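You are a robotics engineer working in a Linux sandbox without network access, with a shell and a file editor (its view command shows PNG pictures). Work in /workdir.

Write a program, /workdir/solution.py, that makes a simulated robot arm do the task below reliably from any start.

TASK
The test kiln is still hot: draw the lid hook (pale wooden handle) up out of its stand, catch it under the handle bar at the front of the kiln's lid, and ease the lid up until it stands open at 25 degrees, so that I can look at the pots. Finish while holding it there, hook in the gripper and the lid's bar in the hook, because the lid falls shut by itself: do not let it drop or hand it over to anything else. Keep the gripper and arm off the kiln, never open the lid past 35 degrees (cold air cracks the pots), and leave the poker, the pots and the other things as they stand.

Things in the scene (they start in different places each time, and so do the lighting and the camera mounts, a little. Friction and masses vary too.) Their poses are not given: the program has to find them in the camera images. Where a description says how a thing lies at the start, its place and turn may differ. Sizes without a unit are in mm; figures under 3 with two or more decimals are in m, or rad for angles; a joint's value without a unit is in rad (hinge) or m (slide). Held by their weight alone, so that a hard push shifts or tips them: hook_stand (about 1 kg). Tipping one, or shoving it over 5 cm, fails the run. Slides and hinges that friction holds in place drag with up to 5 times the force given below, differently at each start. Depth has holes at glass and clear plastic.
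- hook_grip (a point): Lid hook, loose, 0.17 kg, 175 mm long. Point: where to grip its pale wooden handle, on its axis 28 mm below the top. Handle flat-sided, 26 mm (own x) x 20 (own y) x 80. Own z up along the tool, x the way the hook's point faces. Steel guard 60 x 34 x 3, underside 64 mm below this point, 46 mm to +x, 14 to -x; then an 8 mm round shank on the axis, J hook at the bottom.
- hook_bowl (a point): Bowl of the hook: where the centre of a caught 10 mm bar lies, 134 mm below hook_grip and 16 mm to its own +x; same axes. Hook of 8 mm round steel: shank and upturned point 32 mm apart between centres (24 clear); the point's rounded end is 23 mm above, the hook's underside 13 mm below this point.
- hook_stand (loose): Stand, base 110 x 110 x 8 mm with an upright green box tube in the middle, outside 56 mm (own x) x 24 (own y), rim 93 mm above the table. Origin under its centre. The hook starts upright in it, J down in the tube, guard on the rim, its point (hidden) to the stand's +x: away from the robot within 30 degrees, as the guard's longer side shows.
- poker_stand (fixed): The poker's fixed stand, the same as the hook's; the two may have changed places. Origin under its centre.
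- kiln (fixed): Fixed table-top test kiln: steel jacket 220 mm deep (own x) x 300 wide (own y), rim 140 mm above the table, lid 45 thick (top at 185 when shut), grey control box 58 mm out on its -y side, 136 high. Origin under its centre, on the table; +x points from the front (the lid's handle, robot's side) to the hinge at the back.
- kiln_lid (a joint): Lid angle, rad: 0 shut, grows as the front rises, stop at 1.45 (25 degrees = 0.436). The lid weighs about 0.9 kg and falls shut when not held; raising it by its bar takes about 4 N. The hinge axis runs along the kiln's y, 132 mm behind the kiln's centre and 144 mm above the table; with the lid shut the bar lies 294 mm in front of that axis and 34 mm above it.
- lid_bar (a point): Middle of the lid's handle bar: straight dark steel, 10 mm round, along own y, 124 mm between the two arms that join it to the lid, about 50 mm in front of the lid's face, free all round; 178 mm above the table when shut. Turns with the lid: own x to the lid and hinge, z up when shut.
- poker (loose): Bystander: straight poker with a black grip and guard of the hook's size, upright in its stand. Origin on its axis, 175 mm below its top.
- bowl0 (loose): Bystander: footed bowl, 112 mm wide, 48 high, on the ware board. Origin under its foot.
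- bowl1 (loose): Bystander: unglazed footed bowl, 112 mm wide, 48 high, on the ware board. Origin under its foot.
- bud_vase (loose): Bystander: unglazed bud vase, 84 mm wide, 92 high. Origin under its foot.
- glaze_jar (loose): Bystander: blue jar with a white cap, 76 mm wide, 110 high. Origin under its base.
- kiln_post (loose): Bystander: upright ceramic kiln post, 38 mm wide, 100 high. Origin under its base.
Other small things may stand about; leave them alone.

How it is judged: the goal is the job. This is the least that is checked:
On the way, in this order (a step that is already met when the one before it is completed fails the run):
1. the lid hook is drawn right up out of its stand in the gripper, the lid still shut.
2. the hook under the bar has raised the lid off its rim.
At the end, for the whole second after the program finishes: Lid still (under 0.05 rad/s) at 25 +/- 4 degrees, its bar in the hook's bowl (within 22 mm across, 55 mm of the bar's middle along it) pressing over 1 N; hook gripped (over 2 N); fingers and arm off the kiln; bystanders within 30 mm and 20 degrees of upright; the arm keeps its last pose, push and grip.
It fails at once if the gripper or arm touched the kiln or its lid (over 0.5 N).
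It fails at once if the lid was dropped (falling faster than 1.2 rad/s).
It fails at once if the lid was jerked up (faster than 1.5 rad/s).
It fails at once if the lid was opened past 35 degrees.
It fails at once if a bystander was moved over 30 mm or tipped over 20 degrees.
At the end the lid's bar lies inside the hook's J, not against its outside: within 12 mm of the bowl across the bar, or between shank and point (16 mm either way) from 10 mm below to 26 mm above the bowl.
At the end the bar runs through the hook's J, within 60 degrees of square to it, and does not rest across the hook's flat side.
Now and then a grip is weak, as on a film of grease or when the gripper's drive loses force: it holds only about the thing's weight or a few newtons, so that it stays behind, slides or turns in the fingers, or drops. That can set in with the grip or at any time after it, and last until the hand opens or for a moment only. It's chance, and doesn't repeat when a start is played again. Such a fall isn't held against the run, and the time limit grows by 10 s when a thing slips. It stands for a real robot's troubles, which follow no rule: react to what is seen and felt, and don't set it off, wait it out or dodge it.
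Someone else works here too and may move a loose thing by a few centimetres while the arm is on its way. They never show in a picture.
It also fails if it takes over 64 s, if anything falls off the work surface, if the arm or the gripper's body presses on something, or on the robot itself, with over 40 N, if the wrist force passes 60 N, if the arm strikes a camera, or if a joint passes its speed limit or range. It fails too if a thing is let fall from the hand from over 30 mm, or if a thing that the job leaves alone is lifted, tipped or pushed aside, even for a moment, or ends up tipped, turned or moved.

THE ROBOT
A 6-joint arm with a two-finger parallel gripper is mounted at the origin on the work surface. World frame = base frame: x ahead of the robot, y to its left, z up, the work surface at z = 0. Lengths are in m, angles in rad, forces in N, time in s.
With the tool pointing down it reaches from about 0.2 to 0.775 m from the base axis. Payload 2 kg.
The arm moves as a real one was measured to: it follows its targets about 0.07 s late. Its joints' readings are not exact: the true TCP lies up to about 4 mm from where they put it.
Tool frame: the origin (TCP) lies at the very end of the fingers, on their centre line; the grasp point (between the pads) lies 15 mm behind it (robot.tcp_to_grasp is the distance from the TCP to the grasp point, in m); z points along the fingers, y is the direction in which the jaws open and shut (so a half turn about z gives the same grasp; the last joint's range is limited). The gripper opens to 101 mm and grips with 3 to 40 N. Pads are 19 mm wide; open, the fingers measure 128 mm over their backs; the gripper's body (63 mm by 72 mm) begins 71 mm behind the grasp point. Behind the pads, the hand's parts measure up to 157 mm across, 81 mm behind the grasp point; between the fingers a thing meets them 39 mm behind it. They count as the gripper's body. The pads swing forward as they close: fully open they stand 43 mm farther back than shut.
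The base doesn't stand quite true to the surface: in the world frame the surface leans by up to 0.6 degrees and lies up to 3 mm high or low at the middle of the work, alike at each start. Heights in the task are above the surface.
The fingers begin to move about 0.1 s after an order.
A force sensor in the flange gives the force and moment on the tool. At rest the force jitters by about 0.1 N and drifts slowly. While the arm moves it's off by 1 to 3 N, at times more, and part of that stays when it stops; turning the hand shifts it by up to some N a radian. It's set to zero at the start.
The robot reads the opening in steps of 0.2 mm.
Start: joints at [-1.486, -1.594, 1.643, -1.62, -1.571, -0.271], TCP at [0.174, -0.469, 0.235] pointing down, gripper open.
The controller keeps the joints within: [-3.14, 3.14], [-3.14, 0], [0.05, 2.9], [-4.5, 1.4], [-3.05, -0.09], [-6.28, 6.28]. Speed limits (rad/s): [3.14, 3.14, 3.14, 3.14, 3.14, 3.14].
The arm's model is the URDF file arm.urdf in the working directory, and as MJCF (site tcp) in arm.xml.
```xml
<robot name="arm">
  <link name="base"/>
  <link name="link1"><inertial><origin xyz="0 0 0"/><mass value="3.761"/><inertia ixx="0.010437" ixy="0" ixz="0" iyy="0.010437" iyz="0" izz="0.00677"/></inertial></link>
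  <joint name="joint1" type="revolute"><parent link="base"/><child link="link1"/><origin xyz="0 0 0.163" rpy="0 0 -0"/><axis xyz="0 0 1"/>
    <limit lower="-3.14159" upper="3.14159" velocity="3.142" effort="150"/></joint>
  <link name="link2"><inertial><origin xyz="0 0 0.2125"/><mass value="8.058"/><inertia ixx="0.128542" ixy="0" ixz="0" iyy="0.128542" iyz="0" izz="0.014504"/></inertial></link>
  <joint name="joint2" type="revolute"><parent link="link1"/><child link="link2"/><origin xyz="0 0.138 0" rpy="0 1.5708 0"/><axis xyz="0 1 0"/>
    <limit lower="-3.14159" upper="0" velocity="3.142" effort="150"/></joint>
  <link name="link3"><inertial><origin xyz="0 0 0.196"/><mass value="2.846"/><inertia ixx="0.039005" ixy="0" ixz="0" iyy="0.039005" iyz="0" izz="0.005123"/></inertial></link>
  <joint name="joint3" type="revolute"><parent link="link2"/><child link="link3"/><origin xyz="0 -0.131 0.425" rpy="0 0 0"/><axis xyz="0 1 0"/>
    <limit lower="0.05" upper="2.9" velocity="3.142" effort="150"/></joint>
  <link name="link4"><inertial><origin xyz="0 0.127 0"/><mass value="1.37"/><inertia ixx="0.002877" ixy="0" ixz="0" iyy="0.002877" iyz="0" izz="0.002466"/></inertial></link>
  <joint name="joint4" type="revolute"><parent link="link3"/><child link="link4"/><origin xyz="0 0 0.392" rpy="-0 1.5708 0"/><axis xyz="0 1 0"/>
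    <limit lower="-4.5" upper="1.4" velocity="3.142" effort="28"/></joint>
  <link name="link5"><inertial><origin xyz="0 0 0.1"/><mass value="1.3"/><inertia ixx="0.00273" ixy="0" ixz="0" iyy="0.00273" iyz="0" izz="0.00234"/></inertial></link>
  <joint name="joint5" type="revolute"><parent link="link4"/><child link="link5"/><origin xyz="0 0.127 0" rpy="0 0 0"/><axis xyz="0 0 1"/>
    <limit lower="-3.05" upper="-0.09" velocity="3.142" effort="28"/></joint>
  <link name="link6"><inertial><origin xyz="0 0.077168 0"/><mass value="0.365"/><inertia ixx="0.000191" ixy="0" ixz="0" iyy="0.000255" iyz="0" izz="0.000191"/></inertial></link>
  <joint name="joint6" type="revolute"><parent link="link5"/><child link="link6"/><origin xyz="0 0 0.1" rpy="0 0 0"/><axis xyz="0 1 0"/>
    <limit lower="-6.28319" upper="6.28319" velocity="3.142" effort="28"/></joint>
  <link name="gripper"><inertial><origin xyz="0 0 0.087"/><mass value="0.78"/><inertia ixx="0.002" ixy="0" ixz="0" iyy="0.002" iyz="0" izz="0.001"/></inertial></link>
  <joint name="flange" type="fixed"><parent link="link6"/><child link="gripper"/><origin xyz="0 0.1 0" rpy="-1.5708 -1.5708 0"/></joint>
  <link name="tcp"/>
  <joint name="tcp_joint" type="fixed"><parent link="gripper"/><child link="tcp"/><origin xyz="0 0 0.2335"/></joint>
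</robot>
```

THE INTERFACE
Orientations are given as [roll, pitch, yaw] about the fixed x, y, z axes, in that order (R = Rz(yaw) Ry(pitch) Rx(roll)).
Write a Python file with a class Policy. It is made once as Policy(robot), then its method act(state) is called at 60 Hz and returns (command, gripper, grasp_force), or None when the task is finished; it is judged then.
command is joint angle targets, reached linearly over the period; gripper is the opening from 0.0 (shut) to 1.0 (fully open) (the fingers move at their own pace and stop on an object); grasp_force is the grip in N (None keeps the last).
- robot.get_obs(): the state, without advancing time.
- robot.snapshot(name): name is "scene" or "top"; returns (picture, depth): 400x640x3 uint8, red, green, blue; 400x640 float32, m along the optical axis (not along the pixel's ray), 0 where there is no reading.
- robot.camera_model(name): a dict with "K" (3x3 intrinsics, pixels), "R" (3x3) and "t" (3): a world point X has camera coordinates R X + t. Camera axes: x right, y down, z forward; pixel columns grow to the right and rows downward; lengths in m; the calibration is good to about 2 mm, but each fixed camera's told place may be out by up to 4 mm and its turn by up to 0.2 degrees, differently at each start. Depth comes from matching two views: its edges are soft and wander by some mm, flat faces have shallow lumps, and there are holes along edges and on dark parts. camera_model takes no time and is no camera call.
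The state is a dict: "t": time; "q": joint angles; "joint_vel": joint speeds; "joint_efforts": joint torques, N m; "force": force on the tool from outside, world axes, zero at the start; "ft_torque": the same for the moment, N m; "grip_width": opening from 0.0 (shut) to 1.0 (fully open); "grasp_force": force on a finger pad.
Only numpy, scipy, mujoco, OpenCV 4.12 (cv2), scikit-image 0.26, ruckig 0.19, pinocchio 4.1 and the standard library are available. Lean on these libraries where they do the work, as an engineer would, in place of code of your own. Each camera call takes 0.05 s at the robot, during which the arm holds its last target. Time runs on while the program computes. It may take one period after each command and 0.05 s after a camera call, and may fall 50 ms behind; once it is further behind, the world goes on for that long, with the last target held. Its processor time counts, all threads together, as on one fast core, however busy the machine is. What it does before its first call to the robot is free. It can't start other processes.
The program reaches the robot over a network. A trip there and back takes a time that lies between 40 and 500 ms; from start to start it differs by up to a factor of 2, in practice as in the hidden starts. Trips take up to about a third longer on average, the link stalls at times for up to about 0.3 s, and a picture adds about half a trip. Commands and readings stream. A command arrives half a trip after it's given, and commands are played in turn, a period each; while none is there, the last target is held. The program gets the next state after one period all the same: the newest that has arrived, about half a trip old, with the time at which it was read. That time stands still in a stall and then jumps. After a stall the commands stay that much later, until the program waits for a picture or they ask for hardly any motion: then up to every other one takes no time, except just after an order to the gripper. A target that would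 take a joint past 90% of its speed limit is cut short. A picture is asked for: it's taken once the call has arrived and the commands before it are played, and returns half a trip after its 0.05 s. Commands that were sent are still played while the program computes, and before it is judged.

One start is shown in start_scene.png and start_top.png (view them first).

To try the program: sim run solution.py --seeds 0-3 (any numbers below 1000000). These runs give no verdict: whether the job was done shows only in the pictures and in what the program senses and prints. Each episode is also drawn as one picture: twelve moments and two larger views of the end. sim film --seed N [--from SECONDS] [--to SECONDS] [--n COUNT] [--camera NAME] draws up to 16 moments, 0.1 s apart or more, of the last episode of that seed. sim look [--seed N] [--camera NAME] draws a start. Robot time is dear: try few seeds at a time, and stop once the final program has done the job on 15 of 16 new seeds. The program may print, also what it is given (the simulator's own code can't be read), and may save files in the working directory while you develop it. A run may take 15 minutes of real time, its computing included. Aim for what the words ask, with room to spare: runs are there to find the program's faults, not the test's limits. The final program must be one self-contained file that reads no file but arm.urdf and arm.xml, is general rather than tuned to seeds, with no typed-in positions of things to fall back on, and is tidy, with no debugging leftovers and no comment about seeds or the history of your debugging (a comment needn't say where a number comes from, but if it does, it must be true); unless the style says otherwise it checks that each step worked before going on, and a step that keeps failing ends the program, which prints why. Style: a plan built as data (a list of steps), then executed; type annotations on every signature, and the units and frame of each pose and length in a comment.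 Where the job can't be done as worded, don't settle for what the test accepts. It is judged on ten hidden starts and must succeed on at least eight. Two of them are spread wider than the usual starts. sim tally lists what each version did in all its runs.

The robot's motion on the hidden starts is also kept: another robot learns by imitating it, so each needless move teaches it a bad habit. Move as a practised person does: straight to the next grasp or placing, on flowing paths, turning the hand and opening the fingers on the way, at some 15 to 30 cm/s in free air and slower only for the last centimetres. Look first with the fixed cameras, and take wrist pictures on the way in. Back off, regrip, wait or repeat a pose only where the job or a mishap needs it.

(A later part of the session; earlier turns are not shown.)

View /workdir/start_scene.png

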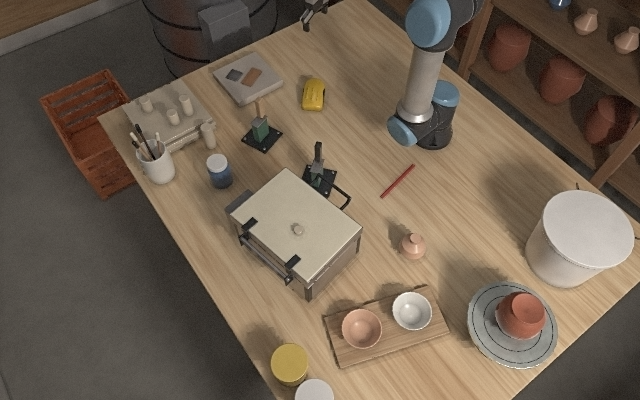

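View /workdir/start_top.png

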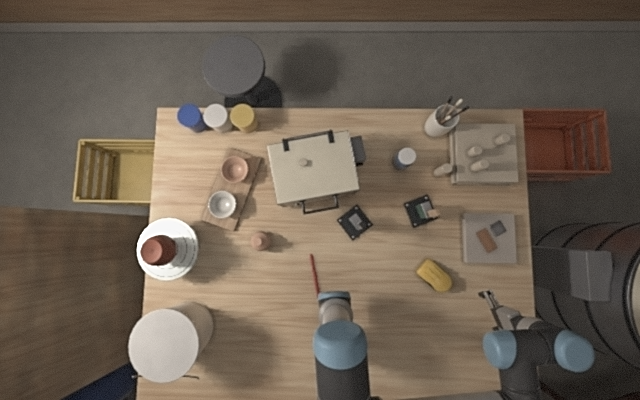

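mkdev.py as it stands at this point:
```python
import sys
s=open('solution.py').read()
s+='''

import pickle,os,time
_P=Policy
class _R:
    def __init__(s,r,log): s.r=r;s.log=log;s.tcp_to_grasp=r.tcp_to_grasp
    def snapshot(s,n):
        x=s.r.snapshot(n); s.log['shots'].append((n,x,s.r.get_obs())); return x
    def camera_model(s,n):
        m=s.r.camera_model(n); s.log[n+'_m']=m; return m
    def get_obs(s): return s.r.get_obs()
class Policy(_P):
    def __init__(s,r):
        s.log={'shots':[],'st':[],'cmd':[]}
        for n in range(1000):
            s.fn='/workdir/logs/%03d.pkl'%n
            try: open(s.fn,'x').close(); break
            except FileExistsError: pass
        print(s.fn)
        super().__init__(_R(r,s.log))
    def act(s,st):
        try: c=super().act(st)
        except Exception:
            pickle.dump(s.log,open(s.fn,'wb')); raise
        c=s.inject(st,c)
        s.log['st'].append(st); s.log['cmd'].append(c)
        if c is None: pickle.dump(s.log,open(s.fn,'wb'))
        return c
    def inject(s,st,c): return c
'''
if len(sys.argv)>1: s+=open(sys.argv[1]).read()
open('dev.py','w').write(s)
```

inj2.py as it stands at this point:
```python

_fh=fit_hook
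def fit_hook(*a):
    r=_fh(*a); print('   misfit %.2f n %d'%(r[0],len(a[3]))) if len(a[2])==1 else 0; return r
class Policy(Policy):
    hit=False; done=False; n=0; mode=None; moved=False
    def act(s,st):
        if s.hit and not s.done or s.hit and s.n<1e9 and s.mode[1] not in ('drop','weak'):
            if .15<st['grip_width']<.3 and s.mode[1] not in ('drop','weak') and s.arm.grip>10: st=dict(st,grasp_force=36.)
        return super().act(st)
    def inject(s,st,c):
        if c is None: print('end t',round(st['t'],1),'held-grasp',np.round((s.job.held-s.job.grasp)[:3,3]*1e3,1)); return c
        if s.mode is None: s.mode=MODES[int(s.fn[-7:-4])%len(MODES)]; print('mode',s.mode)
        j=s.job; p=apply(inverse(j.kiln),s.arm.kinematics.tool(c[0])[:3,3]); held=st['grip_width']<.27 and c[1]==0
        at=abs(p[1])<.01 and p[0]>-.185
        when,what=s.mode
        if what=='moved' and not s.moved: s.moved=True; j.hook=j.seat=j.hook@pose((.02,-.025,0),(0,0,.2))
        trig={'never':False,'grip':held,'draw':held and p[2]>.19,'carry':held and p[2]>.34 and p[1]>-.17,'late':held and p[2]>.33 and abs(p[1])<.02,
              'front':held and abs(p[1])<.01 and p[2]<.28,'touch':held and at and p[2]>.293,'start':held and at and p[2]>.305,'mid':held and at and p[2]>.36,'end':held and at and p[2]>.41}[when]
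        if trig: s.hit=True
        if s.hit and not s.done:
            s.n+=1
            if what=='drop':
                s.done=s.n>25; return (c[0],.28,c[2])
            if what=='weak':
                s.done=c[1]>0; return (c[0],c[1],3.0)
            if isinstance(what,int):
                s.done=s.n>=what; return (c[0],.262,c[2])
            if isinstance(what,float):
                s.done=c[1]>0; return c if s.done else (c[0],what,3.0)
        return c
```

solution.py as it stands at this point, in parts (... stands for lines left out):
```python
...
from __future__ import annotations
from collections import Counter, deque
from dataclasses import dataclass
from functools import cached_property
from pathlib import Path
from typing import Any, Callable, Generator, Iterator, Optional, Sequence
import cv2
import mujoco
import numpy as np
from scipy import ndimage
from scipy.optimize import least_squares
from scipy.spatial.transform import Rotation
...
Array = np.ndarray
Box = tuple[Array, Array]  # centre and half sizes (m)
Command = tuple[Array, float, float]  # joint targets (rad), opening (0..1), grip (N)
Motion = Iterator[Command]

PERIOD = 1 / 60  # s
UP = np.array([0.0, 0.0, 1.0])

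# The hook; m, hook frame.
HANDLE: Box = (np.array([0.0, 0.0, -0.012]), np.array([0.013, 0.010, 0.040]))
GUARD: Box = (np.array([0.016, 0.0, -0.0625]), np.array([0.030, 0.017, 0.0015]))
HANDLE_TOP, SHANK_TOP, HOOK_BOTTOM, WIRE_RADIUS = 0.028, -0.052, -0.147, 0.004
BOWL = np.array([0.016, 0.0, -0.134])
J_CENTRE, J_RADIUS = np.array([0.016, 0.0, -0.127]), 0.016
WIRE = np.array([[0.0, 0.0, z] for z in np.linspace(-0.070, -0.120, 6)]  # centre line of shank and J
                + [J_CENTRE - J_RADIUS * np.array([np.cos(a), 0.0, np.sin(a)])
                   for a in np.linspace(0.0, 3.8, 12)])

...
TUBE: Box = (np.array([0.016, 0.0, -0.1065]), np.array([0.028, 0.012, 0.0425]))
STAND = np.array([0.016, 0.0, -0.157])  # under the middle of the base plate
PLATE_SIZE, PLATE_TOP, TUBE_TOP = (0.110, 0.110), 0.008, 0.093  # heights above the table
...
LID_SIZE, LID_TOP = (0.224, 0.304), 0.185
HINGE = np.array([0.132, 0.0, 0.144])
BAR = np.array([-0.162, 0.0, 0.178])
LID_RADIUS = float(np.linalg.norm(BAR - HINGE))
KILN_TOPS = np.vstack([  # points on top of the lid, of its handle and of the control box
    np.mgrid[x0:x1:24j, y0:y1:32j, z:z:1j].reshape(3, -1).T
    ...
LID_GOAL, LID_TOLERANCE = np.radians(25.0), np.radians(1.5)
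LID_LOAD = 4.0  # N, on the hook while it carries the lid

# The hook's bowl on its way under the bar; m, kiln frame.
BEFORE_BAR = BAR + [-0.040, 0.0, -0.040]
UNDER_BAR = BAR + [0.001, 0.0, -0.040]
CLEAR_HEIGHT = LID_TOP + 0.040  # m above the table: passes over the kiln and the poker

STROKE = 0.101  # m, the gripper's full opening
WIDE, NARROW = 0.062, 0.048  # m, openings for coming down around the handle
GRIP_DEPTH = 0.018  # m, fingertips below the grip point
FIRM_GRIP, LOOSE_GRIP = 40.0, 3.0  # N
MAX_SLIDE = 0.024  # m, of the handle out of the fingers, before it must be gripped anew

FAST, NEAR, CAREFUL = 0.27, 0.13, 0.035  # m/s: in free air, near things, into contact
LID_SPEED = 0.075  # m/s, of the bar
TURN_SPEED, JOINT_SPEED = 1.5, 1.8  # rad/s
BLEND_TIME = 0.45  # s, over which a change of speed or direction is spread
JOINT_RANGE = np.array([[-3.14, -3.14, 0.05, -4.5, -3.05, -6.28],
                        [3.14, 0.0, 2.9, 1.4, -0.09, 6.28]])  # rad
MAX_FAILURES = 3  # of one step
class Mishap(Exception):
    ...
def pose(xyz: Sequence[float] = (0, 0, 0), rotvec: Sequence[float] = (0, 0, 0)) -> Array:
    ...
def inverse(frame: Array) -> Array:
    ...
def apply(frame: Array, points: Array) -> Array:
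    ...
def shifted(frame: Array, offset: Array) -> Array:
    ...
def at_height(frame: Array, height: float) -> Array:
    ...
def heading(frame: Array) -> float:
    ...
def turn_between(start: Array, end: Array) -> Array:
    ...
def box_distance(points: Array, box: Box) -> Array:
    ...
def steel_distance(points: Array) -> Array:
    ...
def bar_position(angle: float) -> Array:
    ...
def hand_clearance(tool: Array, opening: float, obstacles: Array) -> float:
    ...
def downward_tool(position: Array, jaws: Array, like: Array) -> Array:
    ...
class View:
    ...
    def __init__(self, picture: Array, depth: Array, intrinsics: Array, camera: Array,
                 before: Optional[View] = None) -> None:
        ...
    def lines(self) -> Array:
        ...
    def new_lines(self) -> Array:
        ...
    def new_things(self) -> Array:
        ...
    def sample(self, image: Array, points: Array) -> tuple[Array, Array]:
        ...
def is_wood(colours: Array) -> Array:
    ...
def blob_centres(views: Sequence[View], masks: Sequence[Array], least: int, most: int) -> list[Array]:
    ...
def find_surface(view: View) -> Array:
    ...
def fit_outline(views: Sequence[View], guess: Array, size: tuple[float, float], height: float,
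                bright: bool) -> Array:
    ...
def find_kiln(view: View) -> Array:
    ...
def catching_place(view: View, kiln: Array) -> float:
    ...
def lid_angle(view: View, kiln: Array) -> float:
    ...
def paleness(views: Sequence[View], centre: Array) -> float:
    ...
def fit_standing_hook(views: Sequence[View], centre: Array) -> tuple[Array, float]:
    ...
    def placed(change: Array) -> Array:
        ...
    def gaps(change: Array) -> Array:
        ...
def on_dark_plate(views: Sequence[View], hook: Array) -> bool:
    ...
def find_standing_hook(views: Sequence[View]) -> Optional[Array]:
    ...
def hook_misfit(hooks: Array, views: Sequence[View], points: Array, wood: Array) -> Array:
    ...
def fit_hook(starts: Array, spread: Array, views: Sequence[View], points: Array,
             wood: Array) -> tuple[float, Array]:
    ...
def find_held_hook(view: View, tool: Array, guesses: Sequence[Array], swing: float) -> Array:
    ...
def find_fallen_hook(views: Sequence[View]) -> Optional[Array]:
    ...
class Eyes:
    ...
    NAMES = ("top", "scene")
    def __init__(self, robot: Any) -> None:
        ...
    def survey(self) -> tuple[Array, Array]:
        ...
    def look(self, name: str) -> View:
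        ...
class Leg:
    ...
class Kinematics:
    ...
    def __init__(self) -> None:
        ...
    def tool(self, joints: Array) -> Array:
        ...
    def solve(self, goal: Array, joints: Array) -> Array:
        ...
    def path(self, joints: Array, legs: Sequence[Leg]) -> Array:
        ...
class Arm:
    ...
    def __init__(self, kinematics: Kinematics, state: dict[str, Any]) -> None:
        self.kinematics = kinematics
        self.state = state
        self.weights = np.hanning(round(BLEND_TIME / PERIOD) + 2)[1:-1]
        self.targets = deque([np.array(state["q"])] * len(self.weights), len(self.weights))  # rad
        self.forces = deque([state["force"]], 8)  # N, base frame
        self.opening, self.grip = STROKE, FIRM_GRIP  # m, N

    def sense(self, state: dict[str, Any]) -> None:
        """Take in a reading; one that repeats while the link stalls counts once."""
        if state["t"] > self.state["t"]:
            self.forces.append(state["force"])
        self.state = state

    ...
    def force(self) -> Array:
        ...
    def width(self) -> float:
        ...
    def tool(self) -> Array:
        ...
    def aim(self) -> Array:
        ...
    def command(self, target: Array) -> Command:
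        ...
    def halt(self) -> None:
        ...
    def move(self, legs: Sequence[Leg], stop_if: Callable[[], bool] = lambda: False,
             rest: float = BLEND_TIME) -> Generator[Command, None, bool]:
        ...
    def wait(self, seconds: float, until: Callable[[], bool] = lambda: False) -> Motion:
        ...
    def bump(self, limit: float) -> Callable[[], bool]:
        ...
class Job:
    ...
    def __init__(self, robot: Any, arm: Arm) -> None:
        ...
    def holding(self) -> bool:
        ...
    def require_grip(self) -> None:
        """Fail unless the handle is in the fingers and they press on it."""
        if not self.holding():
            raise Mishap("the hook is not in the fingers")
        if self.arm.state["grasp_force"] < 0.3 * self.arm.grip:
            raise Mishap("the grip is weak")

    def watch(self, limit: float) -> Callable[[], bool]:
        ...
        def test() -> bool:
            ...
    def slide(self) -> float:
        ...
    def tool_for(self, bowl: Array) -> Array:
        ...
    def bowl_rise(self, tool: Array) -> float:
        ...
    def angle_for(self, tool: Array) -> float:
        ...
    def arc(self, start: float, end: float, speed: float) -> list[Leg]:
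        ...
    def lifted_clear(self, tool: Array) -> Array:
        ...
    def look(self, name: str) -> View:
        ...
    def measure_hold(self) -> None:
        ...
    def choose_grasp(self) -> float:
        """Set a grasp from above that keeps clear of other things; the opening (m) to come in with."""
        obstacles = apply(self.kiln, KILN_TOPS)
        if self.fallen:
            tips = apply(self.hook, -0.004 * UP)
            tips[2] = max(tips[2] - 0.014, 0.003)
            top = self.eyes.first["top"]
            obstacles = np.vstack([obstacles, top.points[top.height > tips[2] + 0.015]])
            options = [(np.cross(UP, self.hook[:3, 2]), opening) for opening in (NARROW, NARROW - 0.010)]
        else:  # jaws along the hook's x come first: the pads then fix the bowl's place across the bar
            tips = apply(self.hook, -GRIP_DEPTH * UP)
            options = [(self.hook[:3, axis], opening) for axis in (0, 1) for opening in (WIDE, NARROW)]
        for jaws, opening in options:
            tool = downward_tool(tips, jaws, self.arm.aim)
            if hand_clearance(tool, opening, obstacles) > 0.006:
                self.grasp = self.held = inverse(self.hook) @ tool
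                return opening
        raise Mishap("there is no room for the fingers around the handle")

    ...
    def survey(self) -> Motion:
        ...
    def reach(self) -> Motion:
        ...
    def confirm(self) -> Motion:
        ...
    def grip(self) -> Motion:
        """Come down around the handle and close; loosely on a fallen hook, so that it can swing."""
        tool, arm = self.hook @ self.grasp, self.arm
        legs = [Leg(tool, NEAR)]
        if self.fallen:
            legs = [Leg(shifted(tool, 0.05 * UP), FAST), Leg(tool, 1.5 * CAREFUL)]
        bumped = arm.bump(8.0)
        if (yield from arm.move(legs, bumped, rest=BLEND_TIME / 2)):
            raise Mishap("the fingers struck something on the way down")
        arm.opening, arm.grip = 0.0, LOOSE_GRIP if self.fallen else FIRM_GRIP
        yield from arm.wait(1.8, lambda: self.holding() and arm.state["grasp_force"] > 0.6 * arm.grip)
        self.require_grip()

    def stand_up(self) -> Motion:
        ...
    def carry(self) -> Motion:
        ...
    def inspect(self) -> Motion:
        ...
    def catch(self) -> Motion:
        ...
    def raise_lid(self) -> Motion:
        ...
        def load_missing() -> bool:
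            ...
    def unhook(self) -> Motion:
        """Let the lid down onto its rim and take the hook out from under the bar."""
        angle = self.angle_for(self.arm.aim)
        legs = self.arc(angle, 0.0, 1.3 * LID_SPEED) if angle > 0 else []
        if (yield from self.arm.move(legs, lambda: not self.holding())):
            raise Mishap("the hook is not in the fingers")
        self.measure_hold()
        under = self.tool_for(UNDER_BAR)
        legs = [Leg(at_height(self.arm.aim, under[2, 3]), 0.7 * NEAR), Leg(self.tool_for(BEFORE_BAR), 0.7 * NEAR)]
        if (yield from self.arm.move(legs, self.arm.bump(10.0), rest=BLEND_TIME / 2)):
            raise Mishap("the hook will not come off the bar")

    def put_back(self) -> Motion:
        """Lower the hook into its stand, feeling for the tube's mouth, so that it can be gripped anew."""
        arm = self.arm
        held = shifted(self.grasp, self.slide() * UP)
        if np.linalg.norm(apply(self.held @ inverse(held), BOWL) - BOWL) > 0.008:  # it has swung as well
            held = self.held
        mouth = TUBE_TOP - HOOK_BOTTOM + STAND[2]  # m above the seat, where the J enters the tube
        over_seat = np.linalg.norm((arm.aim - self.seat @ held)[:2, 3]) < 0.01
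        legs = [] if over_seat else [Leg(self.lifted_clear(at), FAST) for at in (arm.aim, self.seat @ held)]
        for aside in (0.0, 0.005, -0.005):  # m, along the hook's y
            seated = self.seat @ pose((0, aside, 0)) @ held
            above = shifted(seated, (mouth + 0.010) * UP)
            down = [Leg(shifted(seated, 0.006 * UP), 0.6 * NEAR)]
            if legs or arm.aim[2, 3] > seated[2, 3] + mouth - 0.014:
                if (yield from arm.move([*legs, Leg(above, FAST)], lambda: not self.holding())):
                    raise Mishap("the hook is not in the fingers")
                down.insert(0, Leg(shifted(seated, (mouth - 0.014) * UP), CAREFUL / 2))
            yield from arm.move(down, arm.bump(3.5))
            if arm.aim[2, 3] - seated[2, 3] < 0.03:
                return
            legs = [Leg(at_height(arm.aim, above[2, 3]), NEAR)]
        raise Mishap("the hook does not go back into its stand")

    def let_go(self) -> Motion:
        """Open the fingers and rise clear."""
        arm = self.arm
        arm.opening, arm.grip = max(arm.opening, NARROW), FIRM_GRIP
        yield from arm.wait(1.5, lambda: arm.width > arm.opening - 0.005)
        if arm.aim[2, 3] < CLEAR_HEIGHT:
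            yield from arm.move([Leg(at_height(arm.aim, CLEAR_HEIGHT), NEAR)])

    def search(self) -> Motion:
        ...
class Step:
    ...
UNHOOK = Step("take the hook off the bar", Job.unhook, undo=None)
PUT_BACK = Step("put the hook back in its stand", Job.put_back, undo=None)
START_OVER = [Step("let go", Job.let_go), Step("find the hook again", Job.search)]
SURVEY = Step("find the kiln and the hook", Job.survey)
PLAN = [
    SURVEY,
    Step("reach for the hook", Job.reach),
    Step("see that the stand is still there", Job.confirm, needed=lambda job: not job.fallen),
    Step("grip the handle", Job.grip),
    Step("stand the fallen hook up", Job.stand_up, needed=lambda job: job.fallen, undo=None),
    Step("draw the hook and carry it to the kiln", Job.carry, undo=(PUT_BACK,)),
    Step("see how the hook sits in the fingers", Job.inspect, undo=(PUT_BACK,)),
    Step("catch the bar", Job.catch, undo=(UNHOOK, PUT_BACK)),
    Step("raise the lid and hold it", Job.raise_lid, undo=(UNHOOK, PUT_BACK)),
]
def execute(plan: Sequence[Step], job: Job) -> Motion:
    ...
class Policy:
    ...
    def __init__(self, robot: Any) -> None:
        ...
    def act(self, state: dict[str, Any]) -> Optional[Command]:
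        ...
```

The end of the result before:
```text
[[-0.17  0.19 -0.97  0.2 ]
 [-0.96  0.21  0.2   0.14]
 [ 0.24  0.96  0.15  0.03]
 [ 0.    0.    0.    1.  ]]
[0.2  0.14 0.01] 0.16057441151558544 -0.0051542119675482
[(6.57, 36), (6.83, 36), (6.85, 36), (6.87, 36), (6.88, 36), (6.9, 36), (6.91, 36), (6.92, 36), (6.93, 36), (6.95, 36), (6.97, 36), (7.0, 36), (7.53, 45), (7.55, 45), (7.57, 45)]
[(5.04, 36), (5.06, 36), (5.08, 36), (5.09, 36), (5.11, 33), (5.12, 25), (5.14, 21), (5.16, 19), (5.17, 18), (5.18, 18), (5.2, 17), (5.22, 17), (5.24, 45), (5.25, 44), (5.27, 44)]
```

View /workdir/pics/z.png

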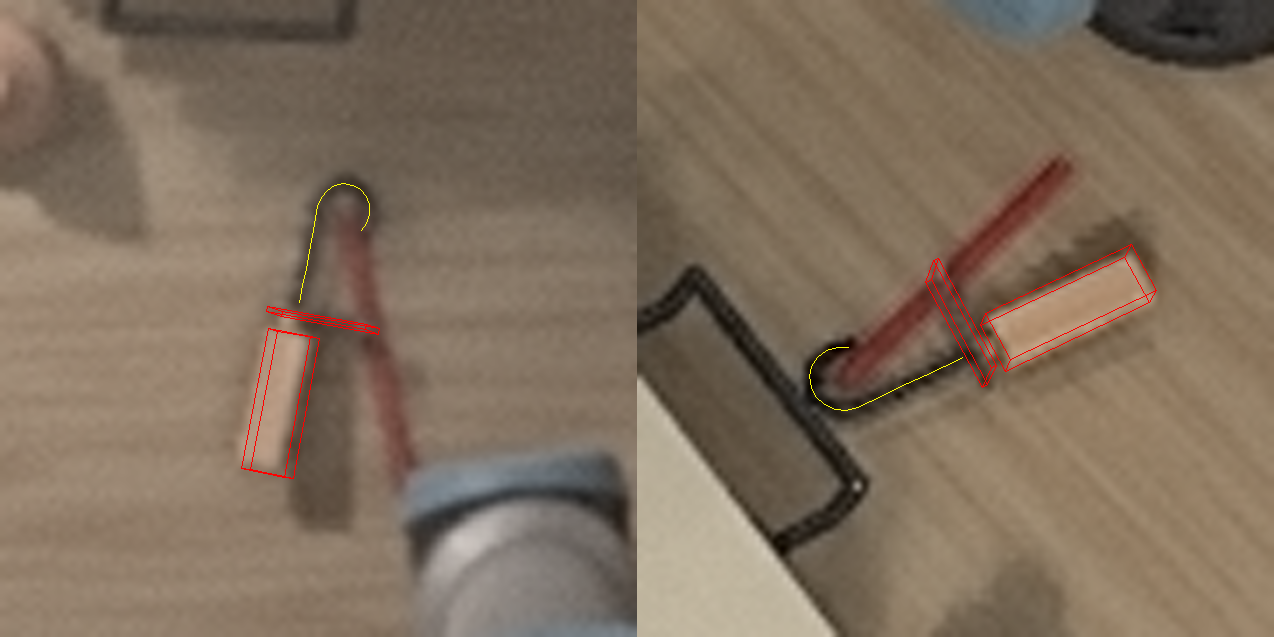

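```bash
cd /workdir; python3 - <<'E'
s=open('solution.py').read()
def rep(a,b):
    global s
    assert s.count(a)==1,a
    s=s.replace(a,b)
def between(a,b,new):
    global s
    i=s.index(a);j=s.index(b,i);s=s[:i]+new+s[j:]
rep('''            obstacles = np.vstack([obstacles, top.points[top.height > tips[2] + 0.015]])
''','''            things = top.points[(top.height > tips[2] + 0.015) & (top.height < CLEAR_HEIGHT)]
            obstacles = np.vstack([obstacles, things[np.hypot(*things[:, :2].T) > SHOULDER_RADIUS]])
''')
rep('''STROKE = 0.101''','''SHOULDER_RADIUS = 0.225  # m, from the base's axis: what shows within it is the robot itself
STROKE = 0.101''')
rep('FIRM_GRIP, LOOSE_GRIP = 40.0, 3.0  # N','FIRM_GRIP = 40.0  # N\nYIELDING_GRIP, LOOSE_GRIP = 10.0, 3.0  # N: the handle slides when pushed; it swings by its own weight')
rep('''        self.opening, self.grip = STROKE''','''        self.pad_forces = deque([state["grasp_force"]], 15)  # N
        self.opening, self.grip = STROKE''')
rep('''            self.forces.append(state["force"])
''','''            self.forces.append(state["force"])
            self.pad_forces.append(state["grasp_force"])
''')
rep('''    @property
    def width''','''    @property
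    def pressing(self) -> bool:
        """Whether the pads have had most of the ordered force in any of the last readings."""
        return max(self.pad_forces) > 0.6 * self.grip

    @property
    def width''')
rep('if self.arm.state["grasp_force"] < 0.3 * self.arm.grip:','if not self.arm.pressing:')
rep('arm.state["grasp_force"] > 0.6 * arm.grip)','arm.pressing)')
between('        mouth = TUBE_TOP','    def let_go','''        seated = self.seat @ held
        mouth = seated[2, 3] + TUBE_TOP - HOOK_BOTTOM + STAND[2]  # m, tool height as the J enters the tube
        over_seat = np.linalg.norm((arm.aim - seated)[:2, 3]) < 0.01
        if not over_seat or arm.aim[2, 3] > mouth - 0.014:
            legs = [] if over_seat else [Leg(self.lifted_clear(tool), FAST) for tool in (arm.aim, seated)]
            for aside in (0.0, 0.005, -0.005):  # m, along the hook's y
                above = at_height(self.seat @ pose((0, aside, 0)) @ held, mouth + 0.010)
                if (yield from arm.move([*legs, Leg(above, FAST)], lambda: not self.holding())):
                    raise Mishap("the hook is not in the fingers")
                entry = [Leg(at_height(above, mouth - 0.014), CAREFUL / 2)]
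                if not (yield from arm.move(entry, arm.bump(3.5), rest=0.0)):
                    break
                legs = [Leg(above, NEAR)]
            else:
                raise Mishap("the hook does not go back into its stand")
        arm.grip = YIELDING_GRIP
        yield from arm.wait(0.25)
        if self.holding():
            yield from arm.move([Leg(at_height(arm.aim, seated[2, 3] + 0.006), 0.5 * NEAR)], arm.bump(8.0))

''')
rep('''        arm.opening, arm.grip = max(arm.opening, NARROW), FIRM_GRIP
''','''        arm.opening = max(arm.opening, NARROW)
''')
rep('''        if (yield from self.arm.move(legs, lambda: not self.holding())):
            raise Mishap("the hook is not in the fingers")
        self.measure_hold()''','''        if (yield from self.arm.move(legs, lambda: not self.holding())):
            raise Mishap("the hook is not in the fingers")
        self.measure_hold()''')
open('solution.py','w').write(s)
E
cp inj2.py i.py; python3 - <<'E'
s=open('/workdir/i.py').read()
s=s.replace("if s.mode is None: s.mode=MODES[int(s.fn[-7:-4])%len(MODES)]; print('mode',s.mode)","if s.mode is None: s.mode=pick(s); print('mode',s.mode)")
s=s.replace("def act(s,st):","def act_(s,st):")
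s+='''
def pick(s):
    import itertools
    k=s.job.kiln[:2,3]
    return MODES[int(s.fn[-7:-4])%len(MODES)]
MODES=[('grip','drop'),('end','drop'),('touch',4),('end','drop'),('draw',4),('start','drop')]
'''
open('/workdir/i.py','w').write(s)
E
python3 mkdev.py i.py; sim run dev.py --seeds 30-35 | grep -v -e drawn
```

```text
seed 30: ran (23.81 s, 0.53 s of it while the program computed)
  peaks (forces smoothed over 0.04 s; joint_speed as a share of its limit): {'wrist_N': 6.24, 'joint_speed': 0.37}
  printed:
    /workdir/logs/034.pkl
    mode ('draw', 4)
       misfit -0.08 n 225
    6.9 s, see how the hook sits in the fingers: the handle has slid 20 mm in the fingers
       misfit -0.16 n 200
    the lid stands open at 24.9 degrees
    end t 22.2 held-grasp [3.5 5.2 1. ]
seed 31: ran (29.16 s, 0.66 s of it while the program computed)
  peaks (forces smoothed over 0.04 s; joint_speed as a share of its limit): {'wrist_N': 5.95, 'joint_speed': 0.37}
  printed:
    /workdir/logs/035.pkl
    mode ('start', 'drop')
       misfit 0.00 n 237
    10.2 s, raise the lid and hold it: the hook is not in the fingers
       misfit -0.26 n 168
       misfit 0.14 n 168
       misfit -0.17 n 209
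    the lid stands open at 25.1 degrees
    end t 27.5 held-grasp [ 1.6 -5.6 -8.2]
seed 32: ran (20.32 s, 0.28 s of it while the program computed)
  peaks (forces smoothed over 0.04 s; joint_speed as a share of its limit): {'wrist_N': 24.25, 'joint_speed': 0.25}
  printed:
    /workdir/logs/036.pkl
    mode ('grip', 'drop')
    4.7 s, draw the hook and carry it to the kiln: the grip is weak
       misfit -0.41 n 160
    the lid stands open at 25.4 degrees
    end t 18.8 held-grasp [3.2 2.4 1.2]
seed 33: ran (32.12 s, 0.68 s of it while the program computed)
  peaks (forces smoothed over 0.04 s; joint_speed as a share of its limit): {'wrist_N': 7.15, 'joint_speed': 0.4}
  printed:
    /workdir/logs/033.pkl
    mode ('end', 'drop')
       misfit -0.22 n 196
    11.5 s, raise the lid and hold it: the lid did not come up with the hook
    11.9 s, take the hook off the bar: the hook is not in the fingers
       misfit -0.14 n 219
       misfit 0.19 n 219
       misfit -0.24 n 193
    the lid stands open at 25.5 degrees
    end t 30.4 held-grasp [0.5 2.1 2.4]
seed 34: ran (31.02 s, 0.7 s of it while the program computed)
  peaks (forces smoothed over 0.04 s; joint_speed as a share of its limit): {'wrist_N': 6.49, 'joint_speed': 0.57}
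  printed:
    /workdir/logs/037.pkl
    mode ('end', 'drop')
       misfit -0.07 n 182
    11.1 s, raise the lid and hold it: the lid did not come up with the hook
    11.6 s, take the hook off the bar: the hook is not in the fingers
       misfit -0.11 n 172
       misfit 0.32 n 172
       misfit -0.04 n 166
    the lid stands open at 24.0 degrees
    end t 29.5 held-grasp [ 3.   1.2 -1.9]
seed 35: ran (29.14 s, 0.47 s of it while the program computed)
  peaks (forces smoothed over 0.04 s; joint_speed as a share of its limit): {'wrist_N': 6.1, 'joint_speed': 0.27}
  printed:
    /workdir/logs/038.pkl
    mode ('touch', 4)
       misfit -0.05 n 184
    9.0 s, raise the lid and hold it: the lid did not come up with the hook
       misfit 0.08 n 185
       misfit -0.11 n 204
    the lid stands open at 24.4 degrees
    end t 27.6 held-grasp [-2.1  2.1 -1.7]
6 run
```

```bash
cd /workdir; awk 'length>112{print FILENAME": "FNR": "length}' solution.py; wc -l solution.py; sed -n '/^class Job/,$p' solution.py; python3 - <<'E'
import ast,re
s=open('/workdir/solution.py').read();t=ast.parse(s)
for n in ast.walk(t):
    if isinstance(n,ast.FunctionDef):
        if n.returns is None or any(a.annotation is None and a.arg!='self' for a in n.args.args): print('unannotated',n.name)
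for w in set(re.findall(r'\b[A-Za-z_]{4,}\b',' '.join([n.id for n in ast.walk(t) if isinstance(n,ast.Name)]+[n.name for n in ast.walk(t) if isinstance(n,ast.FunctionDef)]))):
    if len(re.findall(r'\b'+w+r'\b',s))==1 and (w.isupper() or '_' in w): print('once',w)
E
```

```text
solution.py: 774: 114
solution.py: 786: 113
solution.py: 849: 114
962 solution.py
class Job:
    """What is known of the scene, and the steps' actions. An action that fails raises Mishap."""

    def __init__(self, robot: Any, arm: Arm) -> None:
        self.robot, self.arm, self.eyes = robot, arm, Eyes(robot)
        self.kiln = self.hook = np.eye(4)  # poses; the hook's where it was last seen at rest
        self.home = np.eye(4)  # tool pose at the start, out of the cameras' way
        self.seat = np.eye(4)  # the hook's pose in its stand
        self.fallen = False
        self.along = 0.0  # m, kiln frame: where on the bar it is caught
        self.grasp = self.held = np.eye(4)  # tool pose (hook frame) when gripped, and as last seen
        self.unloaded = 0.0  # N, upward force on the tool without the lid
        self.shut_reading = 0.0  # rad, what the scene camera reads for the shut lid

    # Helpers

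    def holding(self) -> bool:
        """Whether the closed fingers have something of the handle's thickness between them."""
        return self.arm.opening == 0.0 and 0.015 < self.arm.width < 0.036

    def require_grip(self) -> None:
        """Fail unless the handle is in the fingers and they press on it."""
        if not self.holding():
            raise Mishap("the hook is not in the fingers")
        if not self.arm.pressing:
            raise Mishap("the grip is weak")

    def watch(self, limit: float) -> Callable[[], bool]:
        """A test for a change in force of `limit` (N) that also fails as soon as the grip does."""
        bumped = self.arm.bump(limit)

        def test() -> bool:
            self.require_grip()
            return bumped()
        return test

    def slide(self) -> float:
        """How far (m) the handle has slid out of the fingers since it was gripped."""
        return float(self.held[2, 3] - self.grasp[2, 3])

    def tool_for(self, bowl: Array) -> Array:
        """Tool pose with the hook upright, its point to the kiln and its bowl at `bowl` (m, kiln frame)."""
        return self.kiln @ pose(bowl - BOWL + [0.0, self.along, 0.0]) @ self.held

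    def bowl_rise(self, tool: Array) -> float:
        """Height (m) of the bowl above the shut lid's bar with the tool at pose `tool`."""
        return float(apply(tool @ inverse(self.held), BOWL)[2] - BAR[2])

    def angle_for(self, tool: Array) -> float:
        """Lid angle (rad) that puts the bar at the bowl's height with the tool at pose `tool`."""
        shut = (BAR - HINGE)[2]
        return float(np.arcsin((self.bowl_rise(tool) + shut) / LID_RADIUS) - np.arcsin(shut / LID_RADIUS))

    def arc(self, start: float, end: float, speed: float) -> list[Leg]:
        """Legs that lead the bowl along the bar's arc between two lid angles (rad), at `speed` (m/s)."""
        return [Leg(self.tool_for(bar_position(angle)), speed) for angle in np.linspace(start, end, 8)[1:]]

    def lifted_clear(self, tool: Array) -> Array:
        """Pose `tool` moved up or down until the hook in it passes just over everything."""
        bottom = apply(tool @ inverse(self.held), HOOK_BOTTOM * UP)[2]
        return shifted(tool, (CLEAR_HEIGHT - bottom) * UP)

    def look(self, name: str) -> View:
        """A fresh view, with the readings brought up to date."""
        view = self.eyes.look(name)
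        self.arm.sense(self.robot.get_obs())
        return view

    def measure_hold(self) -> None:
        """See how the hook now sits in the fingers."""
        tool = self.arm.aim
        expected = tool @ inverse(self.held)
        hook = find_held_hook(self.look("scene"), tool, [expected], swing=0.42)
        if np.linalg.norm(turn_between(expected, hook)) < 0.14:  # the bowl shows better than a slight tilt
            hook = shifted(expected, apply(hook, BOWL) - apply(expected, BOWL))
        self.held = inverse(hook) @ tool

    def choose_grasp(self) -> float:
        """Set a grasp from above that keeps clear of other things; the opening (m) to come in with."""
        obstacles = apply(self.kiln, KILN_TOPS)
        if self.fallen:
            tips = apply(self.hook, -0.004 * UP)
            tips[2] = max(tips[2] - 0.014, 0.003)
            top = self.eyes.first["top"]
            things = top.points[(top.height > tips[2] + 0.015) & (top.height < CLEAR_HEIGHT)]
            obstacles = np.vstack([obstacles, things[np.hypot(*things[:, :2].T) > SHOULDER_RADIUS]])
            options = [(np.cross(UP, self.hook[:3, 2]), opening) for opening in (NARROW, NARROW - 0.010)]
        else:  # jaws along the hook's x come first: the pads then fix the bowl's place across the bar
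            tips = apply(self.hook, -GRIP_DEPTH * UP)
            options = [(self.hook[:3, axis], opening) for axis in (0, 1) for opening in (WIDE, NARROW)]
        for jaws, opening in options:
            tool = downward_tool(tips, jaws, self.arm.aim)
            if hand_clearance(tool, opening, obstacles) > 0.006:
                self.grasp = self.held = inverse(self.hook) @ tool
                return opening
        raise Mishap("there is no room for the fingers around the handle")

    # Actions of the plan

    def survey(self) -> Motion:
        """Find the table, the kiln and the hook with both cameras."""
        table, self.kiln = self.eyes.survey()
        self.arm.kinematics.base = inverse(table)
        self.home = self.arm.aim
        self.along = catching_place(self.eyes.first["top"], self.kiln)
        self.shut_reading = lid_angle(self.eyes.first["scene"], self.kiln)
        hook = find_standing_hook(list(self.eyes.first.values()))
        if hook is None:
            raise Mishap("no pale handle stands in a stand")
        self.hook = self.seat = hook
        yield from ()

    def reach(self) -> Motion:
        """Bring the fingers over the handle, turning and narrowing them on the way."""
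        self.arm.opening = self.choose_grasp()
        above = at_height(self.hook @ self.grasp, CLEAR_HEIGHT - 0.008)
        yield from self.arm.move([Leg(above, FAST)], rest=0.8 * BLEND_TIME)

    def confirm(self) -> Motion:
        """Look again from close to the grasp, and follow the stand if it has been moved."""
        views = [self.look("scene")]
        hook = find_standing_hook(views)
        if hook is not None and np.linalg.norm(hook[:3, 3] - self.hook[:3, 3]) < 0.006:
            return
        views.append(self.look("top"))
        hook = find_standing_hook(views)
        if hook is None:
            handle = apply(self.hook, np.linspace(-0.04, 0.015, 6)[:, None] * UP)
            if any(np.mean(view.sample(view.grey, handle)[1] > 0.03) > 0.5 for view in views):
                raise Mishap("the hook is no longer where it stood")
            return  # merely hidden
        self.hook = self.seat = hook
        self.arm.opening = self.choose_grasp()
        above = at_height(self.hook @ self.grasp, self.arm.aim[2, 3])
        yield from self.arm.move([Leg(above, NEAR)], rest=BLEND_TIME / 2)

    def grip(self) -> Motion:
        """Come down around the handle and close; loosely on a fallen hook, so that it can swing."""
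        tool, arm = self.hook @ self.grasp, self.arm
        legs = [Leg(tool, NEAR)]
        if self.fallen:
            legs = [Leg(shifted(tool, 0.05 * UP), FAST), Leg(tool, 1.5 * CAREFUL)]
        bumped = arm.bump(8.0)
        if (yield from arm.move(legs, bumped, rest=BLEND_TIME / 2)):
            raise Mishap("the fingers struck something on the way down")
        arm.opening, arm.grip = 0.0, LOOSE_GRIP if self.fallen else FIRM_GRIP
        yield from arm.wait(1.8, lambda: self.holding() and arm.pressing)
        self.require_grip()

    def stand_up(self) -> Motion:
        """Lift a fallen hook by its handle, letting it swing upright in the fingers, then grip firmly."""
        start, arm = self.arm.aim, self.arm
        yield from arm.move([Leg(shifted(start, 0.17 * UP), 0.7 * NEAR)], lambda: not self.holding(), rest=0.0)
        arm.grip = FIRM_GRIP
        yield from arm.move([Leg(at_height(start, CLEAR_HEIGHT - HOOK_BOTTOM), FAST)], lambda: not self.holding())
        self.require_grip()
        # The opening tells which faces the pads are on, the picture which way the point faces.
        across_x = arm.width > HANDLE[1][0] + HANDLE[1][1]
        tool = arm.aim
        yaw = heading(tool) + (np.pi / 2 if across_x else 0.0)
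        guesses = [pose(tool[:3, 3] + 0.014 * UP, (0, 0, yaw + flip)) for flip in (0.0, np.pi)]
        self.grasp = self.held = inverse(find_held_hook(self.look("scene"), tool, guesses, swing=1.0)) @ tool

    def carry(self) -> Motion:
        """Draw the hook straight up and bring it down in front of the bar, point towards the kiln."""
        start, goal = self.arm.aim, self.tool_for(BEFORE_BAR)
        legs = [] if self.fallen else [Leg(shifted(start, 0.02 * UP), NEAR), Leg(self.lifted_clear(start), FAST)]
        legs += [Leg(self.lifted_clear(goal), FAST), Leg(goal, 1.4 * NEAR)]
        if (yield from self.arm.move(legs, self.watch(14.0), rest=0.8 * BLEND_TIME)):
            raise Mishap("the hook snagged on the way")

    def inspect(self) -> Motion:
        """See that the hook still sits as it was gripped, and where its bowl is."""
        self.measure_hold()
        self.require_grip()
        if self.slide() > MAX_SLIDE / 2:
            raise Mishap(f"the handle has slid {1000 * self.slide():.0f} mm in the fingers")
        yield from ()

    def catch(self) -> Motion:
        """Pass the point under the bar and rise until the bar is just above the bowl."""
        legs = [Leg(self.tool_for(UNDER_BAR), 0.7 * NEAR),
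                Leg(self.tool_for(UNDER_BAR + 0.030 * UP), 0.7 * NEAR)]
        if (yield from self.arm.move(legs, self.watch(8.0), rest=0.0)):
            raise Mishap("the hook struck the bar")
        self.unloaded = self.arm.force[2]

    def raise_lid(self) -> Motion:
        """Take the lid's weight gently and lead it along its arc; the camera has the last word."""
        arm, bearing = self.arm, False

        def load_missing() -> bool:
            """Whether the lid's weight is not felt although the bowl is above where the bar lay."""
            nonlocal bearing
            self.require_grip()
            load = self.unloaded - arm.force[2]
            bearing = bearing or load > 0.65 * LID_LOAD
            missing = not bearing or load < 0.3 * LID_LOAD
            return missing and self.bowl_rise(arm.tool) > 0.010

        gentle = 0.04  # rad, of the lid, taken slowly
        legs = [Leg(self.tool_for(bar_position(gentle)), CAREFUL), *self.arc(gentle, LID_GOAL, LID_SPEED)]
        for _ in range(4):
            yield from arm.move(legs, load_missing)
            angle = lid_angle(self.look("scene"), self.kiln) - self.shut_reading
            self.require_grip()
            if angle < 0.015:
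                raise Mishap("the lid did not come up with the hook")
            if abs(angle - LID_GOAL) < LID_TOLERANCE:
                print(f"the lid stands open at {np.degrees(angle):.1f} degrees")
                return
            lag = self.bowl_rise(arm.aim) - (bar_position(angle) - BAR)[2]  # m, the hook has slid
            self.held = shifted(self.held, lag * UP)
            if self.slide() > MAX_SLIDE:
                raise Mishap("the lid is pulling the hook out of the fingers")
            self.unloaded = arm.force[2] + LID_LOAD
            legs = self.arc(angle, LID_GOAL, LID_SPEED)
        raise Mishap("the lid does not stay at its angle")

    # Actions after a mishap

    def unhook(self) -> Motion:
        """Let the lid down onto its rim and take the hook out from under the bar."""
        angle = self.angle_for(self.arm.aim)
        legs = self.arc(angle, 0.0, 1.3 * LID_SPEED) if angle > 0 else []
        if (yield from self.arm.move(legs, lambda: not self.holding())):
            raise Mishap("the hook is not in the fingers")
        self.measure_hold()
        under = self.tool_for(UNDER_BAR)
        legs = [Leg(at_height(self.arm.aim, under[2, 3]), 0.7 * NEAR), Leg(self.tool_for(BEFORE_BAR), 0.7 * NEAR)]
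        if (yield from self.arm.move(legs, self.arm.bump(10.0), rest=BLEND_TIME / 2)):
            raise Mishap("the hook will not come off the bar")

    def put_back(self) -> Motion:
        """Lower the hook into its stand, feeling for the tube's mouth, so that it can be gripped anew."""
        arm = self.arm
        held = shifted(self.grasp, self.slide() * UP)
        if np.linalg.norm(apply(self.held @ inverse(held), BOWL) - BOWL) > 0.008:  # it has swung as well
            held = self.held
        seated = self.seat @ held
        mouth = seated[2, 3] + TUBE_TOP - HOOK_BOTTOM + STAND[2]  # m, tool height as the J enters the tube
        over_seat = np.linalg.norm((arm.aim - seated)[:2, 3]) < 0.01
        if not over_seat or arm.aim[2, 3] > mouth - 0.014:
            legs = [] if over_seat else [Leg(self.lifted_clear(tool), FAST) for tool in (arm.aim, seated)]
            for aside in (0.0, 0.005, -0.005):  # m, along the hook's y
                above = at_height(self.seat @ pose((0, aside, 0)) @ held, mouth + 0.010)
                if (yield from arm.move([*legs, Leg(above, FAST)], lambda: not self.holding())):
                    raise Mishap("the hook is not in the fingers")
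                entry = [Leg(at_height(above, mouth - 0.014), CAREFUL / 2)]
                if not (yield from arm.move(entry, arm.bump(3.5), rest=0.0)):
                    break
                legs = [Leg(above, NEAR)]
            else:
                raise Mishap("the hook does not go back into its stand")
        arm.grip = YIELDING_GRIP
        yield from arm.wait(0.25)
        if self.holding():
            yield from arm.move([Leg(at_height(arm.aim, seated[2, 3] + 0.006), 0.5 * NEAR)], arm.bump(8.0))

    def let_go(self) -> Motion:
        """Open the fingers and rise clear."""
        arm = self.arm
        arm.opening = max(arm.opening, NARROW)
        yield from arm.wait(1.5, lambda: arm.width > arm.opening - 0.005)
        if arm.aim[2, 3] < CLEAR_HEIGHT:
            yield from arm.move([Leg(at_height(arm.aim, CLEAR_HEIGHT), NEAR)])

    def search(self) -> Motion:
        """Find the hook again: in its stand, or else lying about, with the arm out of the cameras' way."""
        if np.linalg.norm((self.arm.aim[:3, 3] - self.seat[:3, 3])[:2]) < 0.08:
            hook = find_standing_hook([self.look(name) for name in Eyes.NAMES])
            if hook is not None:
                self.hook, self.seat, self.fallen = hook, hook, False
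                return
        yield from self.arm.move([Leg(at_height(self.home, CLEAR_HEIGHT + 0.08), FAST)])
        views = [self.look(name) for name in Eyes.NAMES]
        hook = find_standing_hook(views)
        self.fallen = hook is None
        if self.fallen:
            hook = find_fallen_hook(views)
        if hook is None:
            raise Mishap("the hook is nowhere to be seen")
        self.hook, self.seat = hook, self.seat if self.fallen else hook


@dataclass(frozen=True)
class Step:
    """One entry of a plan."""
    name: str
    action: Callable[[Job], Motion]
    needed: Callable[[Job], bool] = lambda job: True
    undo: Optional[tuple[Step, ...]] = ()  # frees the hand if the step fails with the hook in it; None: give up


UNHOOK = Step("take the hook off the bar", Job.unhook, undo=None)
PUT_BACK = Step("put the hook back in its stand", Job.put_back, undo=None)
START_OVER = [Step("let go", Job.let_go), Step("find the hook again", Job.search)]

SURVEY = Step("find the kiln and the hook", Job.survey)
PLAN = [
    SURVEY,
    Step("reach for the hook", Job.reach),
    Step("see that the stand is still there", Job.confirm, needed=lambda job: not job.fallen),
    Step("grip the handle", Job.grip),
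    Step("stand the fallen hook up", Job.stand_up, needed=lambda job: job.fallen, undo=None),
    Step("draw the hook and carry it to the kiln", Job.carry, undo=(PUT_BACK,)),
    Step("see how the hook sits in the fingers", Job.inspect, undo=(PUT_BACK,)),
    Step("catch the bar", Job.catch, undo=(UNHOOK, PUT_BACK)),
    Step("raise the lid and hold it", Job.raise_lid, undo=(UNHOOK, PUT_BACK)),
]


def execute(plan: Sequence[Step], job: Job) -> Motion:
    """Run the steps in turn; after a mishap free the hand, find the hook and begin again."""
    todo, failures = deque(plan), Counter()
    while todo:
        step = todo.popleft()
        try:
            if step.needed(job):
                yield from step.action(job)
        except Mishap as mishap:
            print(f"{job.arm.state['t']:.1f} s, {step.name}: {mishap}")
            failures[step.name] += 1
            undo = step.undo if job.holding() else ()
            if undo is None or failures[step.name] >= MAX_FAILURES:
                print(f"giving up: could not {step.name}, because {mishap}")
                yield from job.arm.wait(BLEND_TIME)
                return
            todo = deque(plan if step is SURVEY else [*undo, *START_OVER, *plan[1:]])


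class Policy:
    """The program's entry point: plays the plan, one command per call."""

    def __init__(self, robot: Any) -> None:
        self.arm = Arm(Kinematics(), robot.get_obs())
        self.job = Job(robot, self.arm)
        self.commands = execute(PLAN, self.job)

    def act(self, state: dict[str, Any]) -> Optional[Command]:
        """The next command, or None once the plan has ended."""
        self.arm.sense(state)
        return next(self.commands, None)
once HANDLE_TOP
once __file__
```

```bash
cd /workdir; python3 - <<'E'
s=open('solution.py').read()
def rep(a,b):
    global s
    assert s.count(a)==1,a
    s=s.replace(a,b)
rep('HANDLE_TOP, SHANK_TOP, HOOK_BOTTOM, WIRE_RADIUS = 0.028, -0.052','SHANK_TOP, HOOK_BOTTOM, WIRE_RADIUS = -0.052')
rep('BOWL) - BOWL) > 0.008:','BOWL) - BOWL) > 0.010:')
rep('''        yield from arm.move([Leg(shifted(start, 0.17 * UP), 0.7 * NEAR)], lambda: not self.holding(), rest=0.0)
''','''        yield from arm.move([Leg(shifted(start, 0.17 * UP), SLOW)], self.empty, rest=0.0)
''')
s=s.replace('lambda: not self.holding()','self.empty').replace('0.7 * NEAR','SLOW')
rep('''    def require_grip''','''    def empty(self) -> bool:
        """Whether the hook has left the fingers."""
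        return not self.holding()

    def require_grip''')
rep('FAST, NEAR, CAREFUL = 0.27, 0.13, 0.035  # m/s: in free air, near things, into contact','FAST, NEAR, SLOW, CAREFUL = 0.27, 0.13, 0.091, 0.035  # m/s: in free air, near things, at the bar, into contact')
rep('''        legs = [] if self.fallen else [Leg(shifted(start, 0.02 * UP), NEAR), Leg(self.lifted_clear(start), FAST)]
        legs += [Leg(self.lifted_clear(goal), FAST), Leg(goal, 1.4 * NEAR)]
''','''        draw = [Leg(shifted(start, 0.02 * UP), NEAR), Leg(self.lifted_clear(start), FAST)]
        legs = [*([] if self.fallen else draw), Leg(self.lifted_clear(goal), FAST), Leg(goal, 1.4 * NEAR)]
''')
rep('''        legs = [Leg(self.tool_for(UNDER_BAR), SLOW),
                Leg(''','''        legs = [Leg(self.tool_for(UNDER_BAR), SLOW), Leg(''')
rep('rise until the bar is just above the bowl.','rise until the bowl is just below it.')
rep('''        def test() -> bool:
''','''        def test() -> bool:
            """Whether the force has changed."""
''')
rep('''    undo: Optional[tuple[Step, ...]] = ()  # frees the hand if the step fails with the hook in it; None: give up''','''    # Steps that free the hand if this one fails with the hook in it; None if there is no safe way.
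    undo: Optional[tuple[Step, ...]] = ()''')
open('solution.py','w').write(s)
E
awk 'length>112{print FNR": "length}' solution.py; sim run solution.py --seeds 1000-1007 | grep -v drawn
```

```text
seed 1000: ran (12.71 s, 0.15 s of it while the program computed)
  peaks (forces smoothed over 0.04 s; joint_speed as a share of its limit): {'wrist_N': 7.2, 'joint_speed': 0.25}
  printed:
    the lid stands open at 24.3 degrees
seed 1001: ran (12.16 s, 0.21 s of it while the program computed)
  peaks (forces smoothed over 0.04 s; joint_speed as a share of its limit): {'wrist_N': 6.53, 'joint_speed': 0.38}
  printed:
    the lid stands open at 24.7 degrees
seed 1002: ran (12.21 s, 0.17 s of it while the program computed)
  peaks (forces smoothed over 0.04 s; joint_speed as a share of its limit): {'wrist_N': 5.78, 'joint_speed': 0.38}
  printed:
    the lid stands open at 25.1 degrees
seed 1003: ran (12.21 s, 0.13 s of it while the program computed)
  peaks (forces smoothed over 0.04 s; joint_speed as a share of its limit): {'wrist_N': 6.76, 'joint_speed': 0.41}
  printed:
    the lid stands open at 24.6 degrees
seed 1004: ran (13.06 s, 0.58 s of it while the program computed)
  peaks (forces smoothed over 0.04 s; joint_speed as a share of its limit): {'wrist_N': 6.54, 'joint_speed': 0.25}
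  printed:
    the lid stands open at 24.7 degrees
seed 1005: ran (12.6 s, 0.32 s of it while the program computed)
  peaks (forces smoothed over 0.04 s; joint_speed as a share of its limit): {'wrist_N': 5.82, 'joint_speed': 0.27}
  printed:
    the lid stands open at 24.5 degrees
seed 1006: ran (12.53 s, 0.29 s of it while the program computed)
  peaks (forces smoothed over 0.04 s; joint_speed as a share of its limit): {'wrist_N': 6.02, 'joint_speed': 0.34}
  printed:
    the lid stands open at 24.7 degrees
seed 1007: ran (12.74 s, 0.17 s of it while the program computed)
  peaks (forces smoothed over 0.04 s; joint_speed as a share of its limit): {'wrist_N': 7.34, 'joint_speed': 0.33}
  printed:
    the lid stands open at 24.9 degrees
8 run
```

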